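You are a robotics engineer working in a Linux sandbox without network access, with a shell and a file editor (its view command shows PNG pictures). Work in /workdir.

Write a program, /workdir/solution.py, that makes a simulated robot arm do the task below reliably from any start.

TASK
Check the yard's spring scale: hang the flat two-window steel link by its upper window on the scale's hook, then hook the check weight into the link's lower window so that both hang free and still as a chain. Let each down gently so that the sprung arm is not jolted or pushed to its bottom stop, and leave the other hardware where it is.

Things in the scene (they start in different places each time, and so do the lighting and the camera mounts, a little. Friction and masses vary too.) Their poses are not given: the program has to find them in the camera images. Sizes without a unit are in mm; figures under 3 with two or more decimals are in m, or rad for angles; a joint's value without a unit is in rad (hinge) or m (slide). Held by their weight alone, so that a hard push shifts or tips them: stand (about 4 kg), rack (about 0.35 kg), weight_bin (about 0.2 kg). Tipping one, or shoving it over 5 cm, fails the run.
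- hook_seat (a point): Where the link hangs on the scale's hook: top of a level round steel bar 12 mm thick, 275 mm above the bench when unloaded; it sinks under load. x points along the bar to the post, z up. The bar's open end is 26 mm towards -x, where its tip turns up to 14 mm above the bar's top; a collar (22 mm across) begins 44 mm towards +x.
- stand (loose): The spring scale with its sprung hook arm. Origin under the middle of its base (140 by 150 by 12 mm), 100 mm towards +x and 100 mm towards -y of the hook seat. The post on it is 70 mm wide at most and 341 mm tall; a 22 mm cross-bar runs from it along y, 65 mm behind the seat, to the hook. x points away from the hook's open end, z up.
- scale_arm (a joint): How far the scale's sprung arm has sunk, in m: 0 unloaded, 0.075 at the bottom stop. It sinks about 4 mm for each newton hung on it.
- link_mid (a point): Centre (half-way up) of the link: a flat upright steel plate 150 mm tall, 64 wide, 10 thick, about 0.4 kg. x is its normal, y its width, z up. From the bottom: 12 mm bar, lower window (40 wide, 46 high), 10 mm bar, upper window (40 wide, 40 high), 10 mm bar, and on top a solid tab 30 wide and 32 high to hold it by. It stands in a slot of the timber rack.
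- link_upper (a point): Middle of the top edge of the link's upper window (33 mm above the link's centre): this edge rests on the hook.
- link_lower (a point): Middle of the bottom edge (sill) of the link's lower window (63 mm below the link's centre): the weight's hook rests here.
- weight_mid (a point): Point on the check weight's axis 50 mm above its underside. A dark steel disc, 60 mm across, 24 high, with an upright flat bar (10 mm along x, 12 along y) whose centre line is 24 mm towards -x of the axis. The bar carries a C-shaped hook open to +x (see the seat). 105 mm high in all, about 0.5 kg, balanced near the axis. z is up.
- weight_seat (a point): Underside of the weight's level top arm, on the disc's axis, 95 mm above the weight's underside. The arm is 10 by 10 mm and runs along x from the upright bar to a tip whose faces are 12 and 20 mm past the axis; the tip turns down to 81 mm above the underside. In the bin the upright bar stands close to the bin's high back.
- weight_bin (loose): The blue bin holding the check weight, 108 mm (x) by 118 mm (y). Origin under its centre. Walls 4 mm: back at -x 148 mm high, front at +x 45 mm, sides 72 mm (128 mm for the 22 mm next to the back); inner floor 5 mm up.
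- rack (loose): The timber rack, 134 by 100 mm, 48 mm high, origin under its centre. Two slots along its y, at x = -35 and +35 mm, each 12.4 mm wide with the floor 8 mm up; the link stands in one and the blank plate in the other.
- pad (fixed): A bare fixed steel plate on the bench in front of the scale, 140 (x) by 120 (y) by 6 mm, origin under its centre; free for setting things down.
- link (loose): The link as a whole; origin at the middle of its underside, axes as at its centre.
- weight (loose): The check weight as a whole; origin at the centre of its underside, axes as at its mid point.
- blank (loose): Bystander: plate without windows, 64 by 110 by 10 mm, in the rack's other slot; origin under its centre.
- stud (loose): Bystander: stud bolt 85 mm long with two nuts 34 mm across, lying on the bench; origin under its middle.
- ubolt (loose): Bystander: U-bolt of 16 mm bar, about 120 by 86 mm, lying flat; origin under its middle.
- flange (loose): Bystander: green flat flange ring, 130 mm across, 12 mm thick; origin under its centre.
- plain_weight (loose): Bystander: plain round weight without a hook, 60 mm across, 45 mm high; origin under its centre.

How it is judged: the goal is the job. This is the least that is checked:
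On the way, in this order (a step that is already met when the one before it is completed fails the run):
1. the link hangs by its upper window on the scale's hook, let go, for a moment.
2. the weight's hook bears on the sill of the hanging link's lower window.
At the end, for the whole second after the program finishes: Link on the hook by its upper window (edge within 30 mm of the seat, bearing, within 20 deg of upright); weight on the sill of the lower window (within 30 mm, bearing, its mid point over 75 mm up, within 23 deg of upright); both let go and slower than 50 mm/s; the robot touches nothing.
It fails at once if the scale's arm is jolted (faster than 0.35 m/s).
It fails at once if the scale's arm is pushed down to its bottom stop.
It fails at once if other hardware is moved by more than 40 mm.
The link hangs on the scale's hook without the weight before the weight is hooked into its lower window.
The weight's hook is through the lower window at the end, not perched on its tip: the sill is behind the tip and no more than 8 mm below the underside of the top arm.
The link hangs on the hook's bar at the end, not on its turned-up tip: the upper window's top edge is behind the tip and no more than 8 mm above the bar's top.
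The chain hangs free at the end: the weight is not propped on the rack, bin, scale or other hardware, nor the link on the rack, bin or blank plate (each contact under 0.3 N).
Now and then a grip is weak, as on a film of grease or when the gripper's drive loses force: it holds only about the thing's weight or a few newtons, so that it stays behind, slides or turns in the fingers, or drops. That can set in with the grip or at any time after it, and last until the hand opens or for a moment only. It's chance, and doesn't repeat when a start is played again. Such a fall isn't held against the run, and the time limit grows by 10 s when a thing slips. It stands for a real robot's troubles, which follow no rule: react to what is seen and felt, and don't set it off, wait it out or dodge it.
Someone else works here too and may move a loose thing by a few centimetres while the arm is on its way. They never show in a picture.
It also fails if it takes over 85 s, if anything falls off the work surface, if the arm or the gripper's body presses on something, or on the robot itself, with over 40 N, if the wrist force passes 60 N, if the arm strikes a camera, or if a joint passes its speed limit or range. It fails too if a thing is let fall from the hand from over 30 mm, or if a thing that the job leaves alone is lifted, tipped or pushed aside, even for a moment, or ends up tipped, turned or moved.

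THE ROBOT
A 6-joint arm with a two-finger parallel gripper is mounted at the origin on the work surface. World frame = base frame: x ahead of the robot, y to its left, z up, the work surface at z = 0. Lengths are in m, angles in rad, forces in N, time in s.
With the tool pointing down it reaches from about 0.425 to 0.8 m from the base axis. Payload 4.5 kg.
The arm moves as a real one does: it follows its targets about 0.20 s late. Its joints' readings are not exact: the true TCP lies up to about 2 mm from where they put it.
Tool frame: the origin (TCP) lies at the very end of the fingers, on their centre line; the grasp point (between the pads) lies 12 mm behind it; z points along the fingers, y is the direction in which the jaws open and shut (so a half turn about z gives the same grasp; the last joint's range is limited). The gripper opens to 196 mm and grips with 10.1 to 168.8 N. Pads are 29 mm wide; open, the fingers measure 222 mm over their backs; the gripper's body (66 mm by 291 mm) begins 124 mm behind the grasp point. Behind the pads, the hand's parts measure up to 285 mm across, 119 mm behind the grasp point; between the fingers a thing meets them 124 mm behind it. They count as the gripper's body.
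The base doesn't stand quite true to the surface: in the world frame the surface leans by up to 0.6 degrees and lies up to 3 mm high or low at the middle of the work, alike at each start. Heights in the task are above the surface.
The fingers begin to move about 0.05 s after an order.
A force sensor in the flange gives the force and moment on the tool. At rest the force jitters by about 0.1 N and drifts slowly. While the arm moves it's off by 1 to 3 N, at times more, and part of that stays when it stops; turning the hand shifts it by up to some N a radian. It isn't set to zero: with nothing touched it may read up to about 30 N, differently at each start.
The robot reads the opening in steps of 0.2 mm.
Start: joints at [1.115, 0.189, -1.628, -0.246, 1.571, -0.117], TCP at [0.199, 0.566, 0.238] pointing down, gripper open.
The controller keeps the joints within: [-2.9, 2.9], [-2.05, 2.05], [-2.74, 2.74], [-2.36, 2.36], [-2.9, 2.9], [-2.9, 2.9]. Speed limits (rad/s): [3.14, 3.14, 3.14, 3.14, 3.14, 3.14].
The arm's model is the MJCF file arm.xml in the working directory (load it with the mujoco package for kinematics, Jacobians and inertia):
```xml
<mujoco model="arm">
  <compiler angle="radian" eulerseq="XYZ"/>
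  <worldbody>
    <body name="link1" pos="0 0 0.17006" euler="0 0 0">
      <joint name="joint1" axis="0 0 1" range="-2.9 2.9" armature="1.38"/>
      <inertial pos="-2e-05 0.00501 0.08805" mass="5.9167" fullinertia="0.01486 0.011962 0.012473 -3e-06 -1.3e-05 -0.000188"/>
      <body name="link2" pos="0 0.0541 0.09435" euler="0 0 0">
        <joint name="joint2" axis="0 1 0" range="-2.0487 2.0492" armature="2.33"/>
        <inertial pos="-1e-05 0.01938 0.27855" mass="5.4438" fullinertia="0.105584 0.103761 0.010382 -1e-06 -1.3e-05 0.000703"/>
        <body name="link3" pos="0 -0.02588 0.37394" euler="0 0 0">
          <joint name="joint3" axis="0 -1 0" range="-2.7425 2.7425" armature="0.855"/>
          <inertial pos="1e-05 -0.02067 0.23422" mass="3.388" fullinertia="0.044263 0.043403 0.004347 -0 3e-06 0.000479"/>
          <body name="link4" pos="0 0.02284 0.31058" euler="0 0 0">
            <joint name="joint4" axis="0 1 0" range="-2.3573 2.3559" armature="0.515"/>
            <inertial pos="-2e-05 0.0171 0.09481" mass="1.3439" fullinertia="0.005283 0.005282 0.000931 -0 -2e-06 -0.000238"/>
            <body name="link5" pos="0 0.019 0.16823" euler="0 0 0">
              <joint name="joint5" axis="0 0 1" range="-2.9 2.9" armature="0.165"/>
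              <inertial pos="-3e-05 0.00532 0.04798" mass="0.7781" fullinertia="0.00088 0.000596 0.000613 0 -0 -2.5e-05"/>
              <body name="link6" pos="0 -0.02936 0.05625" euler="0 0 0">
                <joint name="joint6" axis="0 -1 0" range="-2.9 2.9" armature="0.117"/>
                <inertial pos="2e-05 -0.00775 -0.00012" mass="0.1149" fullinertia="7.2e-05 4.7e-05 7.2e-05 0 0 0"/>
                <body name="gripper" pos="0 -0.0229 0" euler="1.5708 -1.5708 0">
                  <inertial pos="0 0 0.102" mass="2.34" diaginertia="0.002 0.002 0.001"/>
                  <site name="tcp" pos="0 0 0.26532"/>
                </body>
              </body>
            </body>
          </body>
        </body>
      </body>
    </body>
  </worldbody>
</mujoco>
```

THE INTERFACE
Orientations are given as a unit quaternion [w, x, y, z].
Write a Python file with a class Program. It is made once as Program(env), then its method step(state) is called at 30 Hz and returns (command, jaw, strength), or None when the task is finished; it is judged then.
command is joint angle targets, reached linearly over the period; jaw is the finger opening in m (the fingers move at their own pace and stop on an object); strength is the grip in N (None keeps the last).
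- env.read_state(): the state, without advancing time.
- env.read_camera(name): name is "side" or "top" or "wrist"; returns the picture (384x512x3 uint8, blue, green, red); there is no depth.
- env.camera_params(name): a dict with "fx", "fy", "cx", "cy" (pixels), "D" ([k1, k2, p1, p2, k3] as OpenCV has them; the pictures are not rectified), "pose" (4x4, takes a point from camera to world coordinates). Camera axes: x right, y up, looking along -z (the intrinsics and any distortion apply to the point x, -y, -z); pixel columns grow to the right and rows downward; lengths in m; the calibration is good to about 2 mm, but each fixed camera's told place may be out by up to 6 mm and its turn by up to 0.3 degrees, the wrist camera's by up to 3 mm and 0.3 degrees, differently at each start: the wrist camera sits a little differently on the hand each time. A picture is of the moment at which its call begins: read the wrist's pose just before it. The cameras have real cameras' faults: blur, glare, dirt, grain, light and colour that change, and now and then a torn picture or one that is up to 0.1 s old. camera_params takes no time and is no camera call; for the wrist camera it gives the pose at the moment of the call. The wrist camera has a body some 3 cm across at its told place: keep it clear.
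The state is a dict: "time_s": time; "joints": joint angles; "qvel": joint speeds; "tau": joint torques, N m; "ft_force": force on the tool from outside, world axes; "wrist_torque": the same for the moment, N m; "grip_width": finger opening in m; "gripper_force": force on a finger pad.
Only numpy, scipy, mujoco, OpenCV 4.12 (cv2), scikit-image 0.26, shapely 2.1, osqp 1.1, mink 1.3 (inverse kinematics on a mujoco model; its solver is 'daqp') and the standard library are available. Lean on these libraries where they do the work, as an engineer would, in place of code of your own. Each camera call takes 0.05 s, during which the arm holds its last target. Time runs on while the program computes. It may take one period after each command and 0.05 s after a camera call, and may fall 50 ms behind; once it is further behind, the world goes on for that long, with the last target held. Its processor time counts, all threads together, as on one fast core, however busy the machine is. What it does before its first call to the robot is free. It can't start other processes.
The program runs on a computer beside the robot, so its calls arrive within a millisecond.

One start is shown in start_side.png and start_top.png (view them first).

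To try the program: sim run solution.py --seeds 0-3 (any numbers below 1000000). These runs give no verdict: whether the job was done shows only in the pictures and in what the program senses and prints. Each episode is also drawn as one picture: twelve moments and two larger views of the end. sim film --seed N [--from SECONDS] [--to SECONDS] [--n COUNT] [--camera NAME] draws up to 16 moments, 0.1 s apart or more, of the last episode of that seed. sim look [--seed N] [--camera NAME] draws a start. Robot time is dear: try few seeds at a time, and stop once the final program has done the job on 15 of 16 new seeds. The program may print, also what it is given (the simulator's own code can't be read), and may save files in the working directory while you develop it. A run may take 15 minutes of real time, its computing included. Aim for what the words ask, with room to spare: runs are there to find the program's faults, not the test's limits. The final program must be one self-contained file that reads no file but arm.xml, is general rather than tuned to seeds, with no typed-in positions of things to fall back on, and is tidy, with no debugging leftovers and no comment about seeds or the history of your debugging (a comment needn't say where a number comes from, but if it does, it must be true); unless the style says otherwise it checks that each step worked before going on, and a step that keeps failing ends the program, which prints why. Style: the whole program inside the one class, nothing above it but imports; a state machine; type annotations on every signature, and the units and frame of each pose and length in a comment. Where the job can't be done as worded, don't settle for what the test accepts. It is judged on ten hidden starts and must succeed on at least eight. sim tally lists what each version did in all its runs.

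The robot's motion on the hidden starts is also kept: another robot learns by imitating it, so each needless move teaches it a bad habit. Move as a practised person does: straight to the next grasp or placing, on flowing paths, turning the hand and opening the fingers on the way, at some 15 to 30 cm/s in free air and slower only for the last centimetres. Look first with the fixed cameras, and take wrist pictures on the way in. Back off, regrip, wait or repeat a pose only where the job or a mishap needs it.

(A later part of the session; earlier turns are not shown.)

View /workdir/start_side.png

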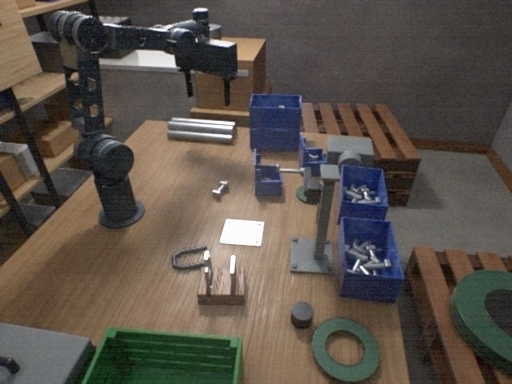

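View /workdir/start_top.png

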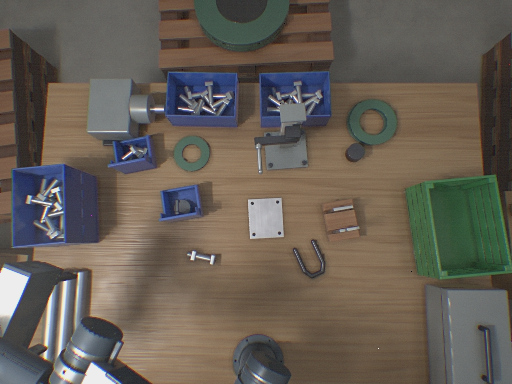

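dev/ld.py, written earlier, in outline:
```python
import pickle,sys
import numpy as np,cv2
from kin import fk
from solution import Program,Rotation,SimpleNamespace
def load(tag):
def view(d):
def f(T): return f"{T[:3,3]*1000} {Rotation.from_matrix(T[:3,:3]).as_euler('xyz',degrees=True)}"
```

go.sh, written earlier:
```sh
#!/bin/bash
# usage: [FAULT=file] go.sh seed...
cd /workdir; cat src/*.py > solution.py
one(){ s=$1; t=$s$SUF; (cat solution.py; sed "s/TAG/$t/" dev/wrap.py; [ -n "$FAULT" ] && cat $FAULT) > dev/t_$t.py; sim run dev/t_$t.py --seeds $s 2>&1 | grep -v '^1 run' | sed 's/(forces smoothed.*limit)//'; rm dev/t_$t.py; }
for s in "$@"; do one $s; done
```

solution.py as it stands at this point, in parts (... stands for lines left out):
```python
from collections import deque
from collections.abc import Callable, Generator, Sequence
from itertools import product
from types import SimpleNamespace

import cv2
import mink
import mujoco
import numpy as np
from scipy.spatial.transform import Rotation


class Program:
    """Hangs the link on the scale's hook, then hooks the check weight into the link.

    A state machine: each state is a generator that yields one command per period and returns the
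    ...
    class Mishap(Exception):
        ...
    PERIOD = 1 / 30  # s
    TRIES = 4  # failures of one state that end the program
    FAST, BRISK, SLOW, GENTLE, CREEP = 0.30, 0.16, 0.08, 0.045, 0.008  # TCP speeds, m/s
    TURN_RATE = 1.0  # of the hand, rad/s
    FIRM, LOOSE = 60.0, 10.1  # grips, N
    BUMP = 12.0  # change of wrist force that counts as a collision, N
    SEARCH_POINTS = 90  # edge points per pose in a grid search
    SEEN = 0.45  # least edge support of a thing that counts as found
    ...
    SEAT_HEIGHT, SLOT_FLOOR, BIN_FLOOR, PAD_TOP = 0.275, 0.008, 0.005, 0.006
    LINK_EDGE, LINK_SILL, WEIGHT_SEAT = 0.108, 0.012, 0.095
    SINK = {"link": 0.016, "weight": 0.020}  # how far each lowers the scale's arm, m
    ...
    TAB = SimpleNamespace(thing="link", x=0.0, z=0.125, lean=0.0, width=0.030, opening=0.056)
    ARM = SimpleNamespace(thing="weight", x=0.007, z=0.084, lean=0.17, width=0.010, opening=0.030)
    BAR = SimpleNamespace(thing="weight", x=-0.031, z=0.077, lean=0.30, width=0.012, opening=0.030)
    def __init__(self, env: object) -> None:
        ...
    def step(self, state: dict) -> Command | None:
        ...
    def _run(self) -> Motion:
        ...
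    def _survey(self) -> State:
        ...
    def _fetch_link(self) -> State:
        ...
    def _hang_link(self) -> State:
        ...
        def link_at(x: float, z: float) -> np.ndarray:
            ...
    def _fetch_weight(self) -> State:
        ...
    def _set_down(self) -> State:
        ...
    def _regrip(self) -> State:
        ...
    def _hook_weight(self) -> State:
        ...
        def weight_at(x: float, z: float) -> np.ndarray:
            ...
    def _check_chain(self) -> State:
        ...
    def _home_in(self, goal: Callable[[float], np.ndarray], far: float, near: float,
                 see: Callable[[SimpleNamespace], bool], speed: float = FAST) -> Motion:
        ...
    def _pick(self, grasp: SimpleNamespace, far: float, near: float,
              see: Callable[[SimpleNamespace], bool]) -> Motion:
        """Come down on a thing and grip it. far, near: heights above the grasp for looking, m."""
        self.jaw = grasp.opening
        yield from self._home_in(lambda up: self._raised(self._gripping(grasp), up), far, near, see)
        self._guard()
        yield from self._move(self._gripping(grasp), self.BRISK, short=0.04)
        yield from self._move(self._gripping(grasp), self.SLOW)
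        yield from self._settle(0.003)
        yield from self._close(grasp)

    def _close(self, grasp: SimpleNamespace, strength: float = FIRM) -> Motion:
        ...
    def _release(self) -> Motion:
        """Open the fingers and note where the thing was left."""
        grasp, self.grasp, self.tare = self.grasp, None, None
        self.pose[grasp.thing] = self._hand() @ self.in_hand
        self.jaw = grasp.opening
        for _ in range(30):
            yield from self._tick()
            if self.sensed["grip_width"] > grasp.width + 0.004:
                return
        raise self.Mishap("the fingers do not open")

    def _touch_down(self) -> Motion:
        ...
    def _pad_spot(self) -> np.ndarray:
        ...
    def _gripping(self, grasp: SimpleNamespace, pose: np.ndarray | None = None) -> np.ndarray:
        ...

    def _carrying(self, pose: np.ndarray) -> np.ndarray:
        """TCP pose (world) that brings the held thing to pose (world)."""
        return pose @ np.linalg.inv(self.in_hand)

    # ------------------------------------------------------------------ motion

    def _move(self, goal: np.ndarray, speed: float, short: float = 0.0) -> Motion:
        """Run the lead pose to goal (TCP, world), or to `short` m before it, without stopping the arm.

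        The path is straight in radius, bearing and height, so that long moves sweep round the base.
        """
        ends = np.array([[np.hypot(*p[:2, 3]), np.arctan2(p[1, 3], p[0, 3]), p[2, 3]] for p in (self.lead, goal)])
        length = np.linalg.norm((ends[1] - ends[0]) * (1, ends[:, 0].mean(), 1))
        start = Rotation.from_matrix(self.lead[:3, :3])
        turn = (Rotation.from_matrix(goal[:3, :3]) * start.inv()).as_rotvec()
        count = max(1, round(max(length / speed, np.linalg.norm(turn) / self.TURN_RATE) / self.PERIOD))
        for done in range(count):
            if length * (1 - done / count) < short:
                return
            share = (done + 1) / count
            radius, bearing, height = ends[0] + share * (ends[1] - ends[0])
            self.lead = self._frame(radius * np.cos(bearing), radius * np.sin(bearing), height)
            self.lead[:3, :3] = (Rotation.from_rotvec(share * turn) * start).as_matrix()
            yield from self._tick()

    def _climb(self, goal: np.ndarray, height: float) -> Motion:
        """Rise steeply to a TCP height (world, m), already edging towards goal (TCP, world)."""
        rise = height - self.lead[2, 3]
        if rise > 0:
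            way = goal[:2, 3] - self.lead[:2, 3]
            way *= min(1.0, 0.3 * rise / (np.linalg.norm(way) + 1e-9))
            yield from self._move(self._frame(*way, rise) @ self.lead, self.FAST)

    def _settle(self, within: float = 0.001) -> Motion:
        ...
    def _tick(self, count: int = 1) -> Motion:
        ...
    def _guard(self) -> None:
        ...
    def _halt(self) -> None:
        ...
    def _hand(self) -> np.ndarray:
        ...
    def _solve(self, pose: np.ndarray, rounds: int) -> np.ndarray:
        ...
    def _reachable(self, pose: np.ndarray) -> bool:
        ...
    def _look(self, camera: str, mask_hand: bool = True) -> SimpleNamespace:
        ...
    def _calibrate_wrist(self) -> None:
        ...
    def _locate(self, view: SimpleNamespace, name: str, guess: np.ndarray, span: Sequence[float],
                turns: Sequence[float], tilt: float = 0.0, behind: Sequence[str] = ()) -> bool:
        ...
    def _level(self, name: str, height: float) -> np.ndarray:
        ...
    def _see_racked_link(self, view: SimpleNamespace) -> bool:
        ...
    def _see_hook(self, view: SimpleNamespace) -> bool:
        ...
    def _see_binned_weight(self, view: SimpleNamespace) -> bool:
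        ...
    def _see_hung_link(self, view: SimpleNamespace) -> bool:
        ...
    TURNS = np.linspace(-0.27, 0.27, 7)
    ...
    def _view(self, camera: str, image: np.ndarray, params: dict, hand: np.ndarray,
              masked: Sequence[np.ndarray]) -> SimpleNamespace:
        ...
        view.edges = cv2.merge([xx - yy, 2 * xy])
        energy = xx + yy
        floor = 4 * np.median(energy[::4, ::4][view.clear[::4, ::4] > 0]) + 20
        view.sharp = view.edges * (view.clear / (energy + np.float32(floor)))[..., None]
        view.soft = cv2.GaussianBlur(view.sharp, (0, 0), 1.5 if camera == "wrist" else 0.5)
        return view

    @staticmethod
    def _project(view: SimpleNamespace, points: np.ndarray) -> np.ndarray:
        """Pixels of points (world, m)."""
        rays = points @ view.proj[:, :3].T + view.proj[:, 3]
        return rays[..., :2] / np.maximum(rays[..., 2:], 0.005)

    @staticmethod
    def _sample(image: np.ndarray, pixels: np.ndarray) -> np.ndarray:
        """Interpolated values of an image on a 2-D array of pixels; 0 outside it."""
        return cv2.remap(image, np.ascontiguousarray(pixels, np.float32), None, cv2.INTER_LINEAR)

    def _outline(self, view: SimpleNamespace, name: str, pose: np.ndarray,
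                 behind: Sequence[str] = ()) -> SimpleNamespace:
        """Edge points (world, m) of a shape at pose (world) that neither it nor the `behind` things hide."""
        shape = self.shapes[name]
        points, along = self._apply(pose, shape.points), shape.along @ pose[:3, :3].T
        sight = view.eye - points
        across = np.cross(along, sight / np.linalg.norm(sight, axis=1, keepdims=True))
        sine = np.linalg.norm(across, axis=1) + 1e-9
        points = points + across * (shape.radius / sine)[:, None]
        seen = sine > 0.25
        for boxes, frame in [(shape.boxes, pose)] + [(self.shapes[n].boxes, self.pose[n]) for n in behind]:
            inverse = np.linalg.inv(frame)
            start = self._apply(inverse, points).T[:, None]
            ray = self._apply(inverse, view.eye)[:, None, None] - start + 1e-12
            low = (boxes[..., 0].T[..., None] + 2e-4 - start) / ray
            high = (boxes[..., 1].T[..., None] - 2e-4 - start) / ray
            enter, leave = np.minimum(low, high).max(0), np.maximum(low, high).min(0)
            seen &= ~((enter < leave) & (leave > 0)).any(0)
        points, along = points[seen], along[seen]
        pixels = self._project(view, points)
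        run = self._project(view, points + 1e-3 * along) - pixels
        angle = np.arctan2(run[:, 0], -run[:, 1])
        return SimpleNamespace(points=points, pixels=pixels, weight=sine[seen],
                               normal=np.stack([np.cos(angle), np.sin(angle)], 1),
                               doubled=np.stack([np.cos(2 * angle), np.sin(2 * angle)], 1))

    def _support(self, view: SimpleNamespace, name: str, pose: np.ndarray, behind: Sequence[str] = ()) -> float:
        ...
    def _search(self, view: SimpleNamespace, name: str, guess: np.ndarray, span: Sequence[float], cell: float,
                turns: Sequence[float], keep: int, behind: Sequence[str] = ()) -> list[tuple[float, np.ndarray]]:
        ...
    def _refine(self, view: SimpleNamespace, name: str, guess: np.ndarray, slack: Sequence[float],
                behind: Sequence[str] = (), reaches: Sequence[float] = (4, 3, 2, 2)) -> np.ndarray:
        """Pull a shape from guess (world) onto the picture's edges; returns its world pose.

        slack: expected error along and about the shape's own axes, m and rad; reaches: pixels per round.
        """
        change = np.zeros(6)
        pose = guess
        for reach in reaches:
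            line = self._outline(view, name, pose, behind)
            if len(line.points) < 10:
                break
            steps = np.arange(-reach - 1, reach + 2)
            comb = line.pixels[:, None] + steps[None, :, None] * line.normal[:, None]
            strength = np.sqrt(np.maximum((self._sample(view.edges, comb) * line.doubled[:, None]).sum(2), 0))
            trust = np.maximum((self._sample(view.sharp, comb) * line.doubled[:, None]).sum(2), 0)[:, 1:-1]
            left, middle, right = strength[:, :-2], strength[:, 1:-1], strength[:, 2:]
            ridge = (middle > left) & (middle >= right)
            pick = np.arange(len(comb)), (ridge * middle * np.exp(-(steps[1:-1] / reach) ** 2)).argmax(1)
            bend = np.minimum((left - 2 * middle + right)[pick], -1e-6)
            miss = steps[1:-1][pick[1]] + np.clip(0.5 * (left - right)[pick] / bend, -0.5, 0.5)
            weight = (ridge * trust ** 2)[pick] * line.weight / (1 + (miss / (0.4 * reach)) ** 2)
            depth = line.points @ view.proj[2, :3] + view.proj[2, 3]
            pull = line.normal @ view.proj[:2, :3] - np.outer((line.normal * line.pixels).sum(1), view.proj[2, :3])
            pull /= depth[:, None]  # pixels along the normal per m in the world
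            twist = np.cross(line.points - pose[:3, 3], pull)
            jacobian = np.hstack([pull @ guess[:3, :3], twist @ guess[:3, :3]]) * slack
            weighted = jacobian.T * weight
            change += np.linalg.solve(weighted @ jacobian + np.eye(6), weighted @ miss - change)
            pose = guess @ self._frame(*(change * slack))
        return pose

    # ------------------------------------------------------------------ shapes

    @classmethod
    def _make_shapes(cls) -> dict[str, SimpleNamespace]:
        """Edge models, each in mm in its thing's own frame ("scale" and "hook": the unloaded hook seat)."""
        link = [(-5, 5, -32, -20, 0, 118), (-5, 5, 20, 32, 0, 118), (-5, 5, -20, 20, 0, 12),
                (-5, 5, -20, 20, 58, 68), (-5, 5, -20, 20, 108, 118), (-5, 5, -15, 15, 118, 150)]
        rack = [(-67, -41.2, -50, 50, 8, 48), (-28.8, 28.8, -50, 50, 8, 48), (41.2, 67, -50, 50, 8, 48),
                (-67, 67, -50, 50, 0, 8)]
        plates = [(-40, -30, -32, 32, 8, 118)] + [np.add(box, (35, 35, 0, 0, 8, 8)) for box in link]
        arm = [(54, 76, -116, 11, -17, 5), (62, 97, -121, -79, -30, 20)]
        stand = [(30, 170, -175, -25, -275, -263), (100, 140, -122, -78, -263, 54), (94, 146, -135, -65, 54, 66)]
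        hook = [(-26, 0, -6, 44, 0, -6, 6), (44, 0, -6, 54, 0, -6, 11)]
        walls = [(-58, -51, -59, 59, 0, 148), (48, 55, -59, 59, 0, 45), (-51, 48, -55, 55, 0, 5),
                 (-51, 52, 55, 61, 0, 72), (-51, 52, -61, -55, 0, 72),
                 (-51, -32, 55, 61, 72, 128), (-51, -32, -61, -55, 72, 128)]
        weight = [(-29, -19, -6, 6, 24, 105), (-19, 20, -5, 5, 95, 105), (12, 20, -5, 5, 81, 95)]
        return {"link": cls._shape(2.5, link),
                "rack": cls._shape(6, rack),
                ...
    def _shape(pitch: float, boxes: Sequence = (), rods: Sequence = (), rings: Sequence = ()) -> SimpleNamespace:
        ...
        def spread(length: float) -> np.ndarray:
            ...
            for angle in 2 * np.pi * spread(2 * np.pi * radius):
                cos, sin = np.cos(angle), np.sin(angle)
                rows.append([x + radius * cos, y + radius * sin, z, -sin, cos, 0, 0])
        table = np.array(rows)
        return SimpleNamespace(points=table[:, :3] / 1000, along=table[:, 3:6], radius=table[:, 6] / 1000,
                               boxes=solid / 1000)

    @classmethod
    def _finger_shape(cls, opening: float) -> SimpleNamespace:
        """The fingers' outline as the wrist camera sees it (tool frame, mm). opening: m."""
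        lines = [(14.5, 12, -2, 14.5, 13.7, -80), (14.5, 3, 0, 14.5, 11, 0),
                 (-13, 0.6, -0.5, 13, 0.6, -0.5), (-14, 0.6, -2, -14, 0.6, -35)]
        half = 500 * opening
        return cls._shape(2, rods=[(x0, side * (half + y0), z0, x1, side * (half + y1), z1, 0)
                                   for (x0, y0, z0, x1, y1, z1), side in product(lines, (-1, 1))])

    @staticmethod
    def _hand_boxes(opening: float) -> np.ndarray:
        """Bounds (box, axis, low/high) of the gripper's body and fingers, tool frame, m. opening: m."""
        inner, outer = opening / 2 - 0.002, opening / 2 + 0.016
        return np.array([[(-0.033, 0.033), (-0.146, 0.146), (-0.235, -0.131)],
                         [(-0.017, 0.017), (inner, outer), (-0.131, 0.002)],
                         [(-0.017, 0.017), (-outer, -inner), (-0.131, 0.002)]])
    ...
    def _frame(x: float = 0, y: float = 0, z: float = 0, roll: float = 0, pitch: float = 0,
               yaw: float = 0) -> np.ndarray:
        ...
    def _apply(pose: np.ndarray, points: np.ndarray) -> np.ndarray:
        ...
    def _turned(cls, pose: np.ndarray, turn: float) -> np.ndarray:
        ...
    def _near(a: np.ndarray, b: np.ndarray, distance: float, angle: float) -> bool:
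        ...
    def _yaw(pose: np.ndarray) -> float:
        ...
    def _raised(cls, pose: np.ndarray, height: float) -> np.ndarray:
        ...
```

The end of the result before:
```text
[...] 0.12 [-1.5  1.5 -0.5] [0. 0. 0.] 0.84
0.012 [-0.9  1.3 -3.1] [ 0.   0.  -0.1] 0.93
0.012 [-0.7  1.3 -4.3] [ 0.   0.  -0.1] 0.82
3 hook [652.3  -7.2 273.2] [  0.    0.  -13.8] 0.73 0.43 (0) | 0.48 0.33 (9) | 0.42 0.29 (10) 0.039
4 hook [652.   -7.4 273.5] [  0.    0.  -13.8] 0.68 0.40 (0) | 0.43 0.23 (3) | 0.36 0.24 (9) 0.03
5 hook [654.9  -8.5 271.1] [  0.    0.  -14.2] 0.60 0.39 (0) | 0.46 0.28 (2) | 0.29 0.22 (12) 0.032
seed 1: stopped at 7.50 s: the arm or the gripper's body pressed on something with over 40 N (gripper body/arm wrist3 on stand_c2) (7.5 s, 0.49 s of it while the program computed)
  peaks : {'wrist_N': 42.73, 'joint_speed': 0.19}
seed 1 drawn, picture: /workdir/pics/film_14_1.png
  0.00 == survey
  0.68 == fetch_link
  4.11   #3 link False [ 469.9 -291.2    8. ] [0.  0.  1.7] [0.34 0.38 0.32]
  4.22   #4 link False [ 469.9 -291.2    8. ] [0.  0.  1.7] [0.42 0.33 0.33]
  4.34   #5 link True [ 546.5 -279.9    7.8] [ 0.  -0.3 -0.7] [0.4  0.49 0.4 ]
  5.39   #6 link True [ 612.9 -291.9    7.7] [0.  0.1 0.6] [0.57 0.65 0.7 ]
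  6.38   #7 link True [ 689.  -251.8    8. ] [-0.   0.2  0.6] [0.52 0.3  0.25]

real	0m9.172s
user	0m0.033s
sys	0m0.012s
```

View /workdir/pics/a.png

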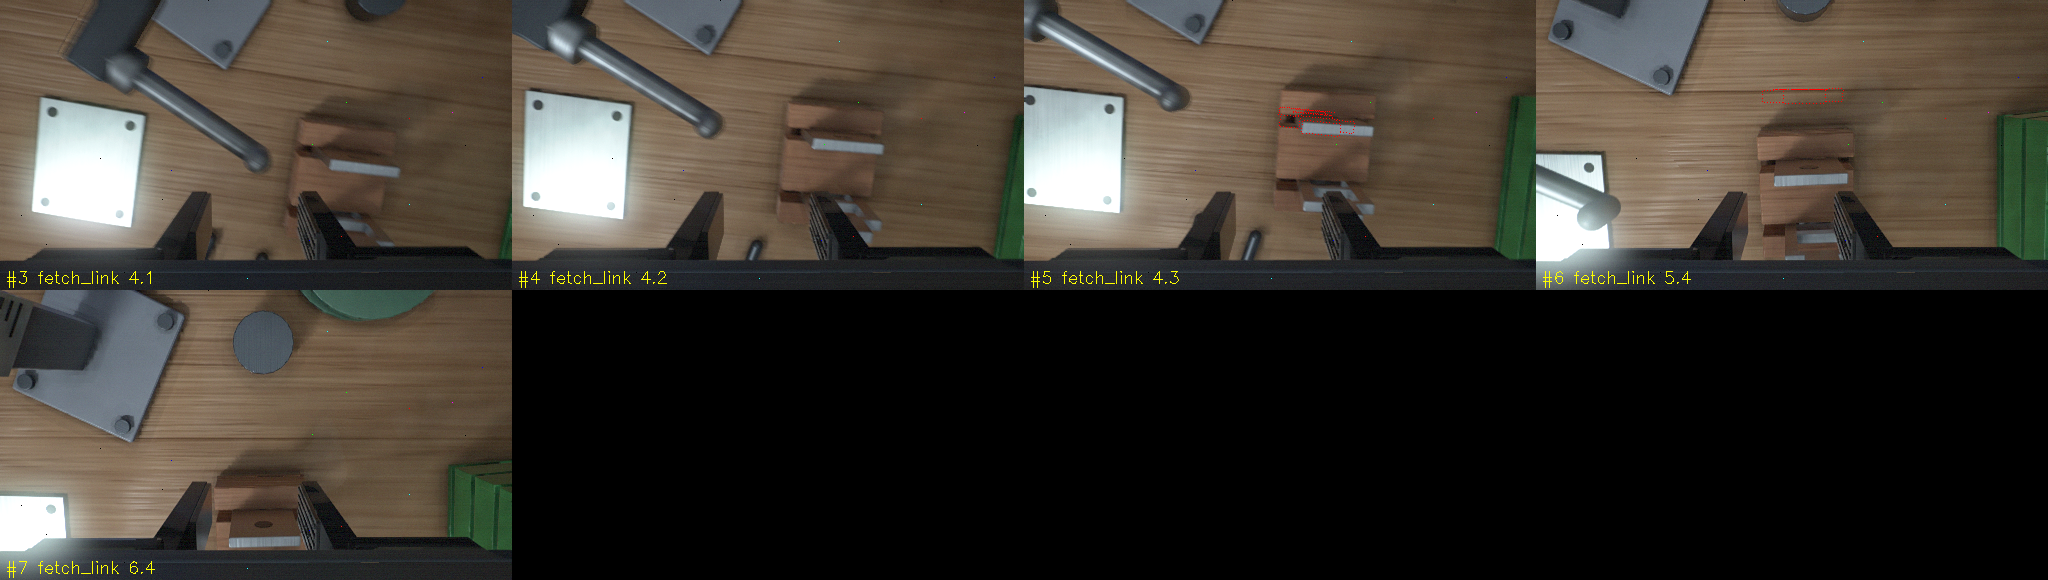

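```bash
cd /workdir; cat > dev/ed.py <<'E'
import glob
def rep(a,b):
    hits=[f for f in glob.glob('/workdir/src/*.py') if a in open(f).read()]
    assert len(hits)==1 and open(hits[0]).read().count(a)==1,(hits,a)
    s=open(hits[0]).read();open(hits[0],'w').write(s.replace(a,b))
def method(name,new):
    import re
    for f in glob.glob('/workdir/src/*.py'):
        s=open(f).read();m=re.search(r'^    def '+name+r'\(.*?(?=^    def |^    @|^    # ---|^    [A-Z]+ =|\Z)',s,re.S|re.M)
        if m: open(f,'w').write(s[:m.start()]+(new.strip('\n')+'\n\n' if new else '')+s[m.end():]);return
    raise KeyError(name)
E
cd dev; python - <<'E'
from ed import *
rep('''        return SimpleNamespace(points=points, pixels=pixels, weight=sine[seen],
                               normal=np.stack([np.cos(angle), np.sin(angle)], 1),
                               doubled=np.stack([np.cos(2 * angle), np.sin(2 * angle)], 1))''','''        doubled, length = np.stack([np.cos(2 * angle), np.sin(2 * angle)], 1), sine[seen]
        # Crosswise edges weigh as much as lengthwise ones, so that wood grain scores nothing.
        weight = length * (1 - 0.9 * doubled @ (length @ doubled) / (length.sum() + 1e-9))
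        return SimpleNamespace(points=points, pixels=pixels, length=length, weight=weight, doubled=doubled,
                               normal=np.stack([np.cos(angle), np.sin(angle)], 1))''')
rep("[pick] * line.weight /","[pick] * line.length /")
rep('''        self.jaw = grasp.opening
        yield from self._home_in(lambda up: self._raised(self._gripping(grasp), up), far, near, see)
''','''        def above(height: float) -> np.ndarray:
            """TCP pose (world) on a slope from behind, from where the fingers do not hide the thing."""
            return self._raised(self._gripping(grasp) @ self._frame(near - height), height)

        yield from self._travel(above(far), short=0.1)
        self.jaw = grasp.opening
        yield from self._home_in(above, far, near, see)
''')
rep('''    def _climb(''','''    def _travel(self, goal: np.ndarray, short: float = 0.0) -> Motion:
        """Cross the bench to `short` m before goal (TCP, world), passing in front of the scale's hook."""
        gate = self._apply(self.pose["hook"], np.array([-0.11, 0, 0]))  # world, m
        start, passing, end = (np.arctan2(p[1], p[0]) for p in (self.lead[:3, 3], gate, goal[:3, 3]))
        if min(start, end) + 0.1 < passing < max(start, end) - 0.1:
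            via = self._between(self.lead, goal, (passing - start) / (end - start))
            if np.hypot(*via[:2, 3]) > np.hypot(*gate[:2]):
                via[:2, 3] = gate[:2]
                yield from self._move(via, self.FAST)
        yield from self._move(goal, self.FAST, short)

    def _climb(''')
method('_move','''
    def _move(self, goal: np.ndarray, speed: float, short: float = 0.0) -> Motion:
        """Run the lead pose to goal (TCP, world), or to `short` m before it, without stopping the arm."""
        start = self.lead
        length = np.linalg.norm(goal[:3, 3] - start[:3, 3])
        angle = Rotation.from_matrix(goal[:3, :3] @ start[:3, :3].T).magnitude()
        count = round(max(length / speed, angle / self.TURN_RATE) / self.PERIOD)
        for done in range(count):
            if length * (1 - done / count) < short:
                return
            self.lead = self._between(start, goal, (done + 1) / count)
            yield from self._tick()
        self.lead = goal
''')
rep('''    @staticmethod
    def _near(''','''    @classmethod
    def _between(cls, start: np.ndarray, end: np.ndarray, share: float) -> np.ndarray:
        """A world pose part of the way between two, linear in radius, bearing and height about the base."""
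        a, b = (np.array([np.hypot(*p[:2, 3]), np.arctan2(p[1, 3], p[0, 3]), p[2, 3]]) for p in (start, end))
        radius, bearing, height = a + share * (b - a)
        pose = cls._frame(radius * np.cos(bearing), radius * np.sin(bearing), height)
        pose[:3, :3] = Slerp([0, 1], Rotation.from_matrix([start[:3, :3], end[:3, :3]]))(share).as_matrix()
        return pose

    @staticmethod
    def _near(''')
rep("import Rotation","import Rotation, Slerp")
E
cd ..; cat src/*.py > solution.py; OMP_NUM_THREADS=1 python dev/vt2.py | tail -19; sed -i 's/H,.196) for/H,()) for/' dev/vt.py;  OMP_NUM_THREADS=1 python dev/vt.py | grep -E 'rack'
python - <<'E'
import sys;sys.path.insert(0,'dev')
from ld import *
L,P,T=load(1)
for d in P[3:]:
    v=view(d);p.pose=dict(P[3]['pose']);r=p._see_racked_link(v);print(r,f(p.pose['link']),p._support(v,'link',p.pose['link'],['rack']))
E
```

```bash
cd /workdir; dev/go.sh 1; python dev/ld.py 1 log; python dev/ld.py 1 pics
```

View /workdir/pics/a.png

```text
0 rack [529.1 251.5  -2.6] [  0.    0.  -19.6] 0.47 0.32 (0) | 0.33 0.23 (25) | 0.32 0.23 (11) 0.026
0 link [563.5 242.8   6.9] [  0.    0.  -19.6] 0.50 0.29 (0) | 0.28 0.21 (4) | 0.26 0.22 (2) 0.036
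0 pad [490.7  32.3  -2. ] [0.  0.  4.1] 0.84 0.57 (0) | 0.38 0.25 (20) | 0.36 0.25 (20) 0.022
1 rack [528.5 251.5   1. ] [  0.    0.  -19.4] 0.45 0.21 (0) | 0.39 0.20 (6) | 0.35 0.22 (37) 0.026
1 link [562.5 242.    6.3] [  0.    0.  -19.4] 0.62 0.39 (0) | 0.38 0.22 (11) | 0.27 0.22 (16) 0.038
1 pad [490.2  31.6  -1.8] [0.  0.  4.3] 0.82 0.56 (0) | 0.45 0.27 (24) | 0.37 0.27 (20) 0.025
2 rack [528.4 253.1  -0.7] [  0.    0.  -19.4] 0.50 0.31 (0) | 0.37 0.25 (12) | 0.27 0.26 (39) 0.026
2 link [563.3 244.4   7.8] [  0.    0.  -19.1] 0.58 0.38 (0) | 0.33 0.27 (3) | 0.30 0.23 (9) 0.036
2 pad [490.5  33.7  -0.6] [0.  0.  4.2] 0.82 0.46 (0) | 0.36 0.21 (20) | 0.35 0.22 (20) 0.021
3 hook [652.3  -7.2 273.2] [  0.    0.  -13.8] 0.73 0.43 (0) | 0.45 0.26 (9) | 0.38 0.23 (6) 0.035
4 hook [652.   -7.4 273.5] [  0.    0.  -13.8] 0.68 0.42 (0) | 0.42 0.26 (3) | 0.38 0.25 (12) 0.029
5 hook [654.4  -8.4 272. ] [  0.    0.  -14.1] 0.59 0.37 (0) | 0.44 0.28 (2) | 0.35 0.25 (15) 0.025
7 bin [ 508.9 -253.5    1.2] [  0.    0.  -12.9] 0.81 0.49 (0) | 0.57 0.40 (7) | 0.39 0.31 (6) 0.032
7 weight [ 496.9 -232.7    1.7] [ 0.   0.  -7.8] 0.69 0.44 (0) | 0.53 0.30 (0) | 0.36 0.30 (63) 0.029
7 pad [489.6  35.1   0.9] [0.  0.  4.2] 0.96 0.68 (0) | 0.50 0.43 (19) | 0.42 0.35 (6) 0.022
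8 bin [ 508.3 -253.4    0.4] [  0.   0. -13.] 0.77 0.38 (0) | 0.55 0.27 (15) | 0.35 0.26 (7) 0.034
8 weight [ 496.3 -232.8    0.4] [ 0.   0.  -8.5] 0.71 0.46 (0) | 0.69 0.28 (0) | 0.30 0.25 (17) 0.03
9 bin [ 508.8 -254.6    1.6] [  0.    0.  -13.1] 0.73 0.38 (0) | 0.40 0.29 (7) | 0.33 0.24 (6) 0.033
9 weight [ 497.2 -234.5    2.1] [ 0.   0.  -8.5] 0.68 0.42 (0) | 0.58 0.30 (0) | 0.45 0.29 (0) 0.032
  full_rack [530.4 249.9   0. ] [  0.   0. -19.] 0.39 0.45 0.38 (0) | 0.33 0.45 0.31 (0f) | 0.25 0.25 0.18 (502f) | 0.25 0.17 0.22 (415f) | 0.25 0.13 0.24 (432f) 0.181
  full_rack [ 504.9 -290.2    0. ] [   0.     0.  -178.3] 0.37 0.45 0.48 (0) | 0.37 0.42 0.49 (0f) | 0.24 0.34 0.17 (581f) | 0.27 0.30 0.12 (583) | 0.25 0.24 0.14 (586f) 0.177
  full_rack [503.8 285.7   0. ] [  0.    0.  -14.5] 0.35 0.45 0.47 (0) | 0.36 0.44 0.44 (0f) | 0.26 0.33 0.20 (551) | 0.30 0.32 0.14 (276f) | 0.29 0.32 0.12 (276) 0.161
  full_rack [500.9 276.2   0. ] [  0.    0.  179.5] 0.34 0.42 0.37 (0) | 0.28 0.38 0.30 (0f) | 0.25 0.35 0.08 (575f) | 0.27 0.21 0.14 (294) | 0.30 0.21 0.13 (294f) 0.159
  full_rack [535.1 271.6   0. ] [  0.    0.  171.5] 0.38 0.45 0.35 (0) | 0.40 0.40 0.30 (0f) | 0.32 0.27 0.13 (546) | 0.25 0.23 0.11 (318) | 0.26 0.04 0.16 (567) 0.162
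  full_rack [501.1 299.    0. ] [  0.    0.  169.5] 0.35 0.43 0.45 (0) | 0.35 0.43 0.44 (0f) | 0.30 0.37 0.37 (20f) | 0.31 0.36 0.34 (25) | 0.30 0.24 0.11 (317) 0.155
  full_rack [469.  297.9   0. ] [ 0.  0. 15.] 0.23 0.32 0.40 (0) | 0.22 0.26 0.31 (6f) | 0.28 0.28 0.16 (585f) | 0.24 0.26 0.13 (298) | 0.23 0.27 0.13 (298f) 0.16
  full_rack [473.7 261.9   0. ] [0.  0.  7.1] 0.28 0.36 0.16 (0) | 0.25 0.32 0.19 (19f) | 0.26 0.30 0.14 (32f) | 0.28 0.29 0.14 (35) | 0.29 0.32 0.11 (8) 0.159
  full_rack [484.9 256.1   0. ] [  0.    0.  -12.8] 0.35 0.45 0.37 (0) | 0.34 0.47 0.35 (0f) | 0.25 0.29 0.38 (14) | 0.25 0.25 0.19 (527f) | 0.24 0.24 0.09 (259) 0.159
  full_rack [475.1 295.1   0. ] [  0.    0.  162.6] 0.23 0.32 0.42 (0) | 0.23 0.32 0.40 (0f) | 0.20 0.27 0.40 (16f) | 0.17 0.26 0.13 (571f) | 0.17 0.15 0.14 (571) 0.163
  full_rack [ 524.7 -256.     0. ] [   0.     0.  -170.6] 0.44 0.50 0.39 (0) | 0.40 0.47 0.38 (0f) | 0.25 0.30 0.23 (529) | 0.26 0.27 0.10 (525f) | 0.24 0.19 0.13 (291f) 0.157
  full_rack [530.7 263.5   0. ] [0.  0.  4.9] 0.29 0.33 0.18 (0) | 0.31 0.30 0.19 (0f) | 0.30 0.35 0.11 (131f) | 0.29 0.35 0.07 (131) | 0.30 0.28 0.09 (249) 0.164
False [ 469.9 -291.2    8. ] [0.  0.  1.7] 0.007770329578770782
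False [ 469.9 -291.2    8. ] [0.  0.  1.7] -0.05144840942401165
True [ 472.5 -307.3    7.5] [0.1 0.2 1.7] 0.562354952203556
False [ 469.9 -291.2    8. ] [0.  0.  1.7] -0.012839832256958101
False [ 469.9 -291.2    8. ] [0.  0.  1.7] 0.0
```

```text
seed 1: ran (25.98 s, 0.47 s of it while the program computed)
  peaks : {'wrist_N': 8.31, 'joint_speed': 0.33}
  printed:
    The link and the weight hang still on the scale.
seed 1 drawn, picture: /workdir/pics/film_15_1.png
  0.00 == survey
  0.65 == fetch_link
  3.78   #3 link True [ 471.7 -307.4    7.1] [-0.   0.4  1.1] [0.57 0.51 0.41]
  4.67   #4 link True [ 471.1 -307.2    6. ] [0.1 0.4 2.2] [0.7  0.47 0.4 ]
  6.25 == hang_link
  7.52   #5 hook False [596.   27.8 275. ] [ 0.   0.  14.4] [0.23 0.18 0.17]
  7.63   #6 hook False [596.   27.8 275. ] [ 0.   0.  14.4] [0.25 0.18 0.23]
  7.75   #7 hook True [599.3  23.8 274.4] [ 0.   0.  13.9] [0.19 0.2  0.48]
  8.27   #8 hook True [601.1  22.4 276.3] [ 0.   0.  13.1] [0.63 0.39 0.29]
 10.83 == fetch_weight
 11.95   #11 bin True [493.4 287.6   4.7] [ 0.   0.  -1.1] [0.67 0.23 0.29]
 11.95   #11 weight True [479.7 290.2   7.2] [ 0.   0.  -9.6] [0.6  0.59 0.3 ]
 12.70   #12 bin True [494.5 288.2   5.3] [ 0.   0.  -1.7] [0.69 0.31 0.3 ]
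 12.70   #12 weight True [480.5 289.6   7.9] [ 0.   0.  -9.8] [0.61 0.42 0.22]
 14.78 == set_down
 17.58 == regrip
 19.13 == hook_weight
 19.57   #16 link False [598.4  21.7 153.2] [-0.  -0.  13.1] [0.15 0.33 0.22]
 19.68   #17 link True [600.4  22.7 152.5] [-0.5 -2.6 12.6] [0.49 0.17 0.14]
 20.13   #18 link True [599.4  22.2 153.4] [-0.7 -0.2 12.7] [0.5  0.29 0.25]
 22.83 == check_chain
```

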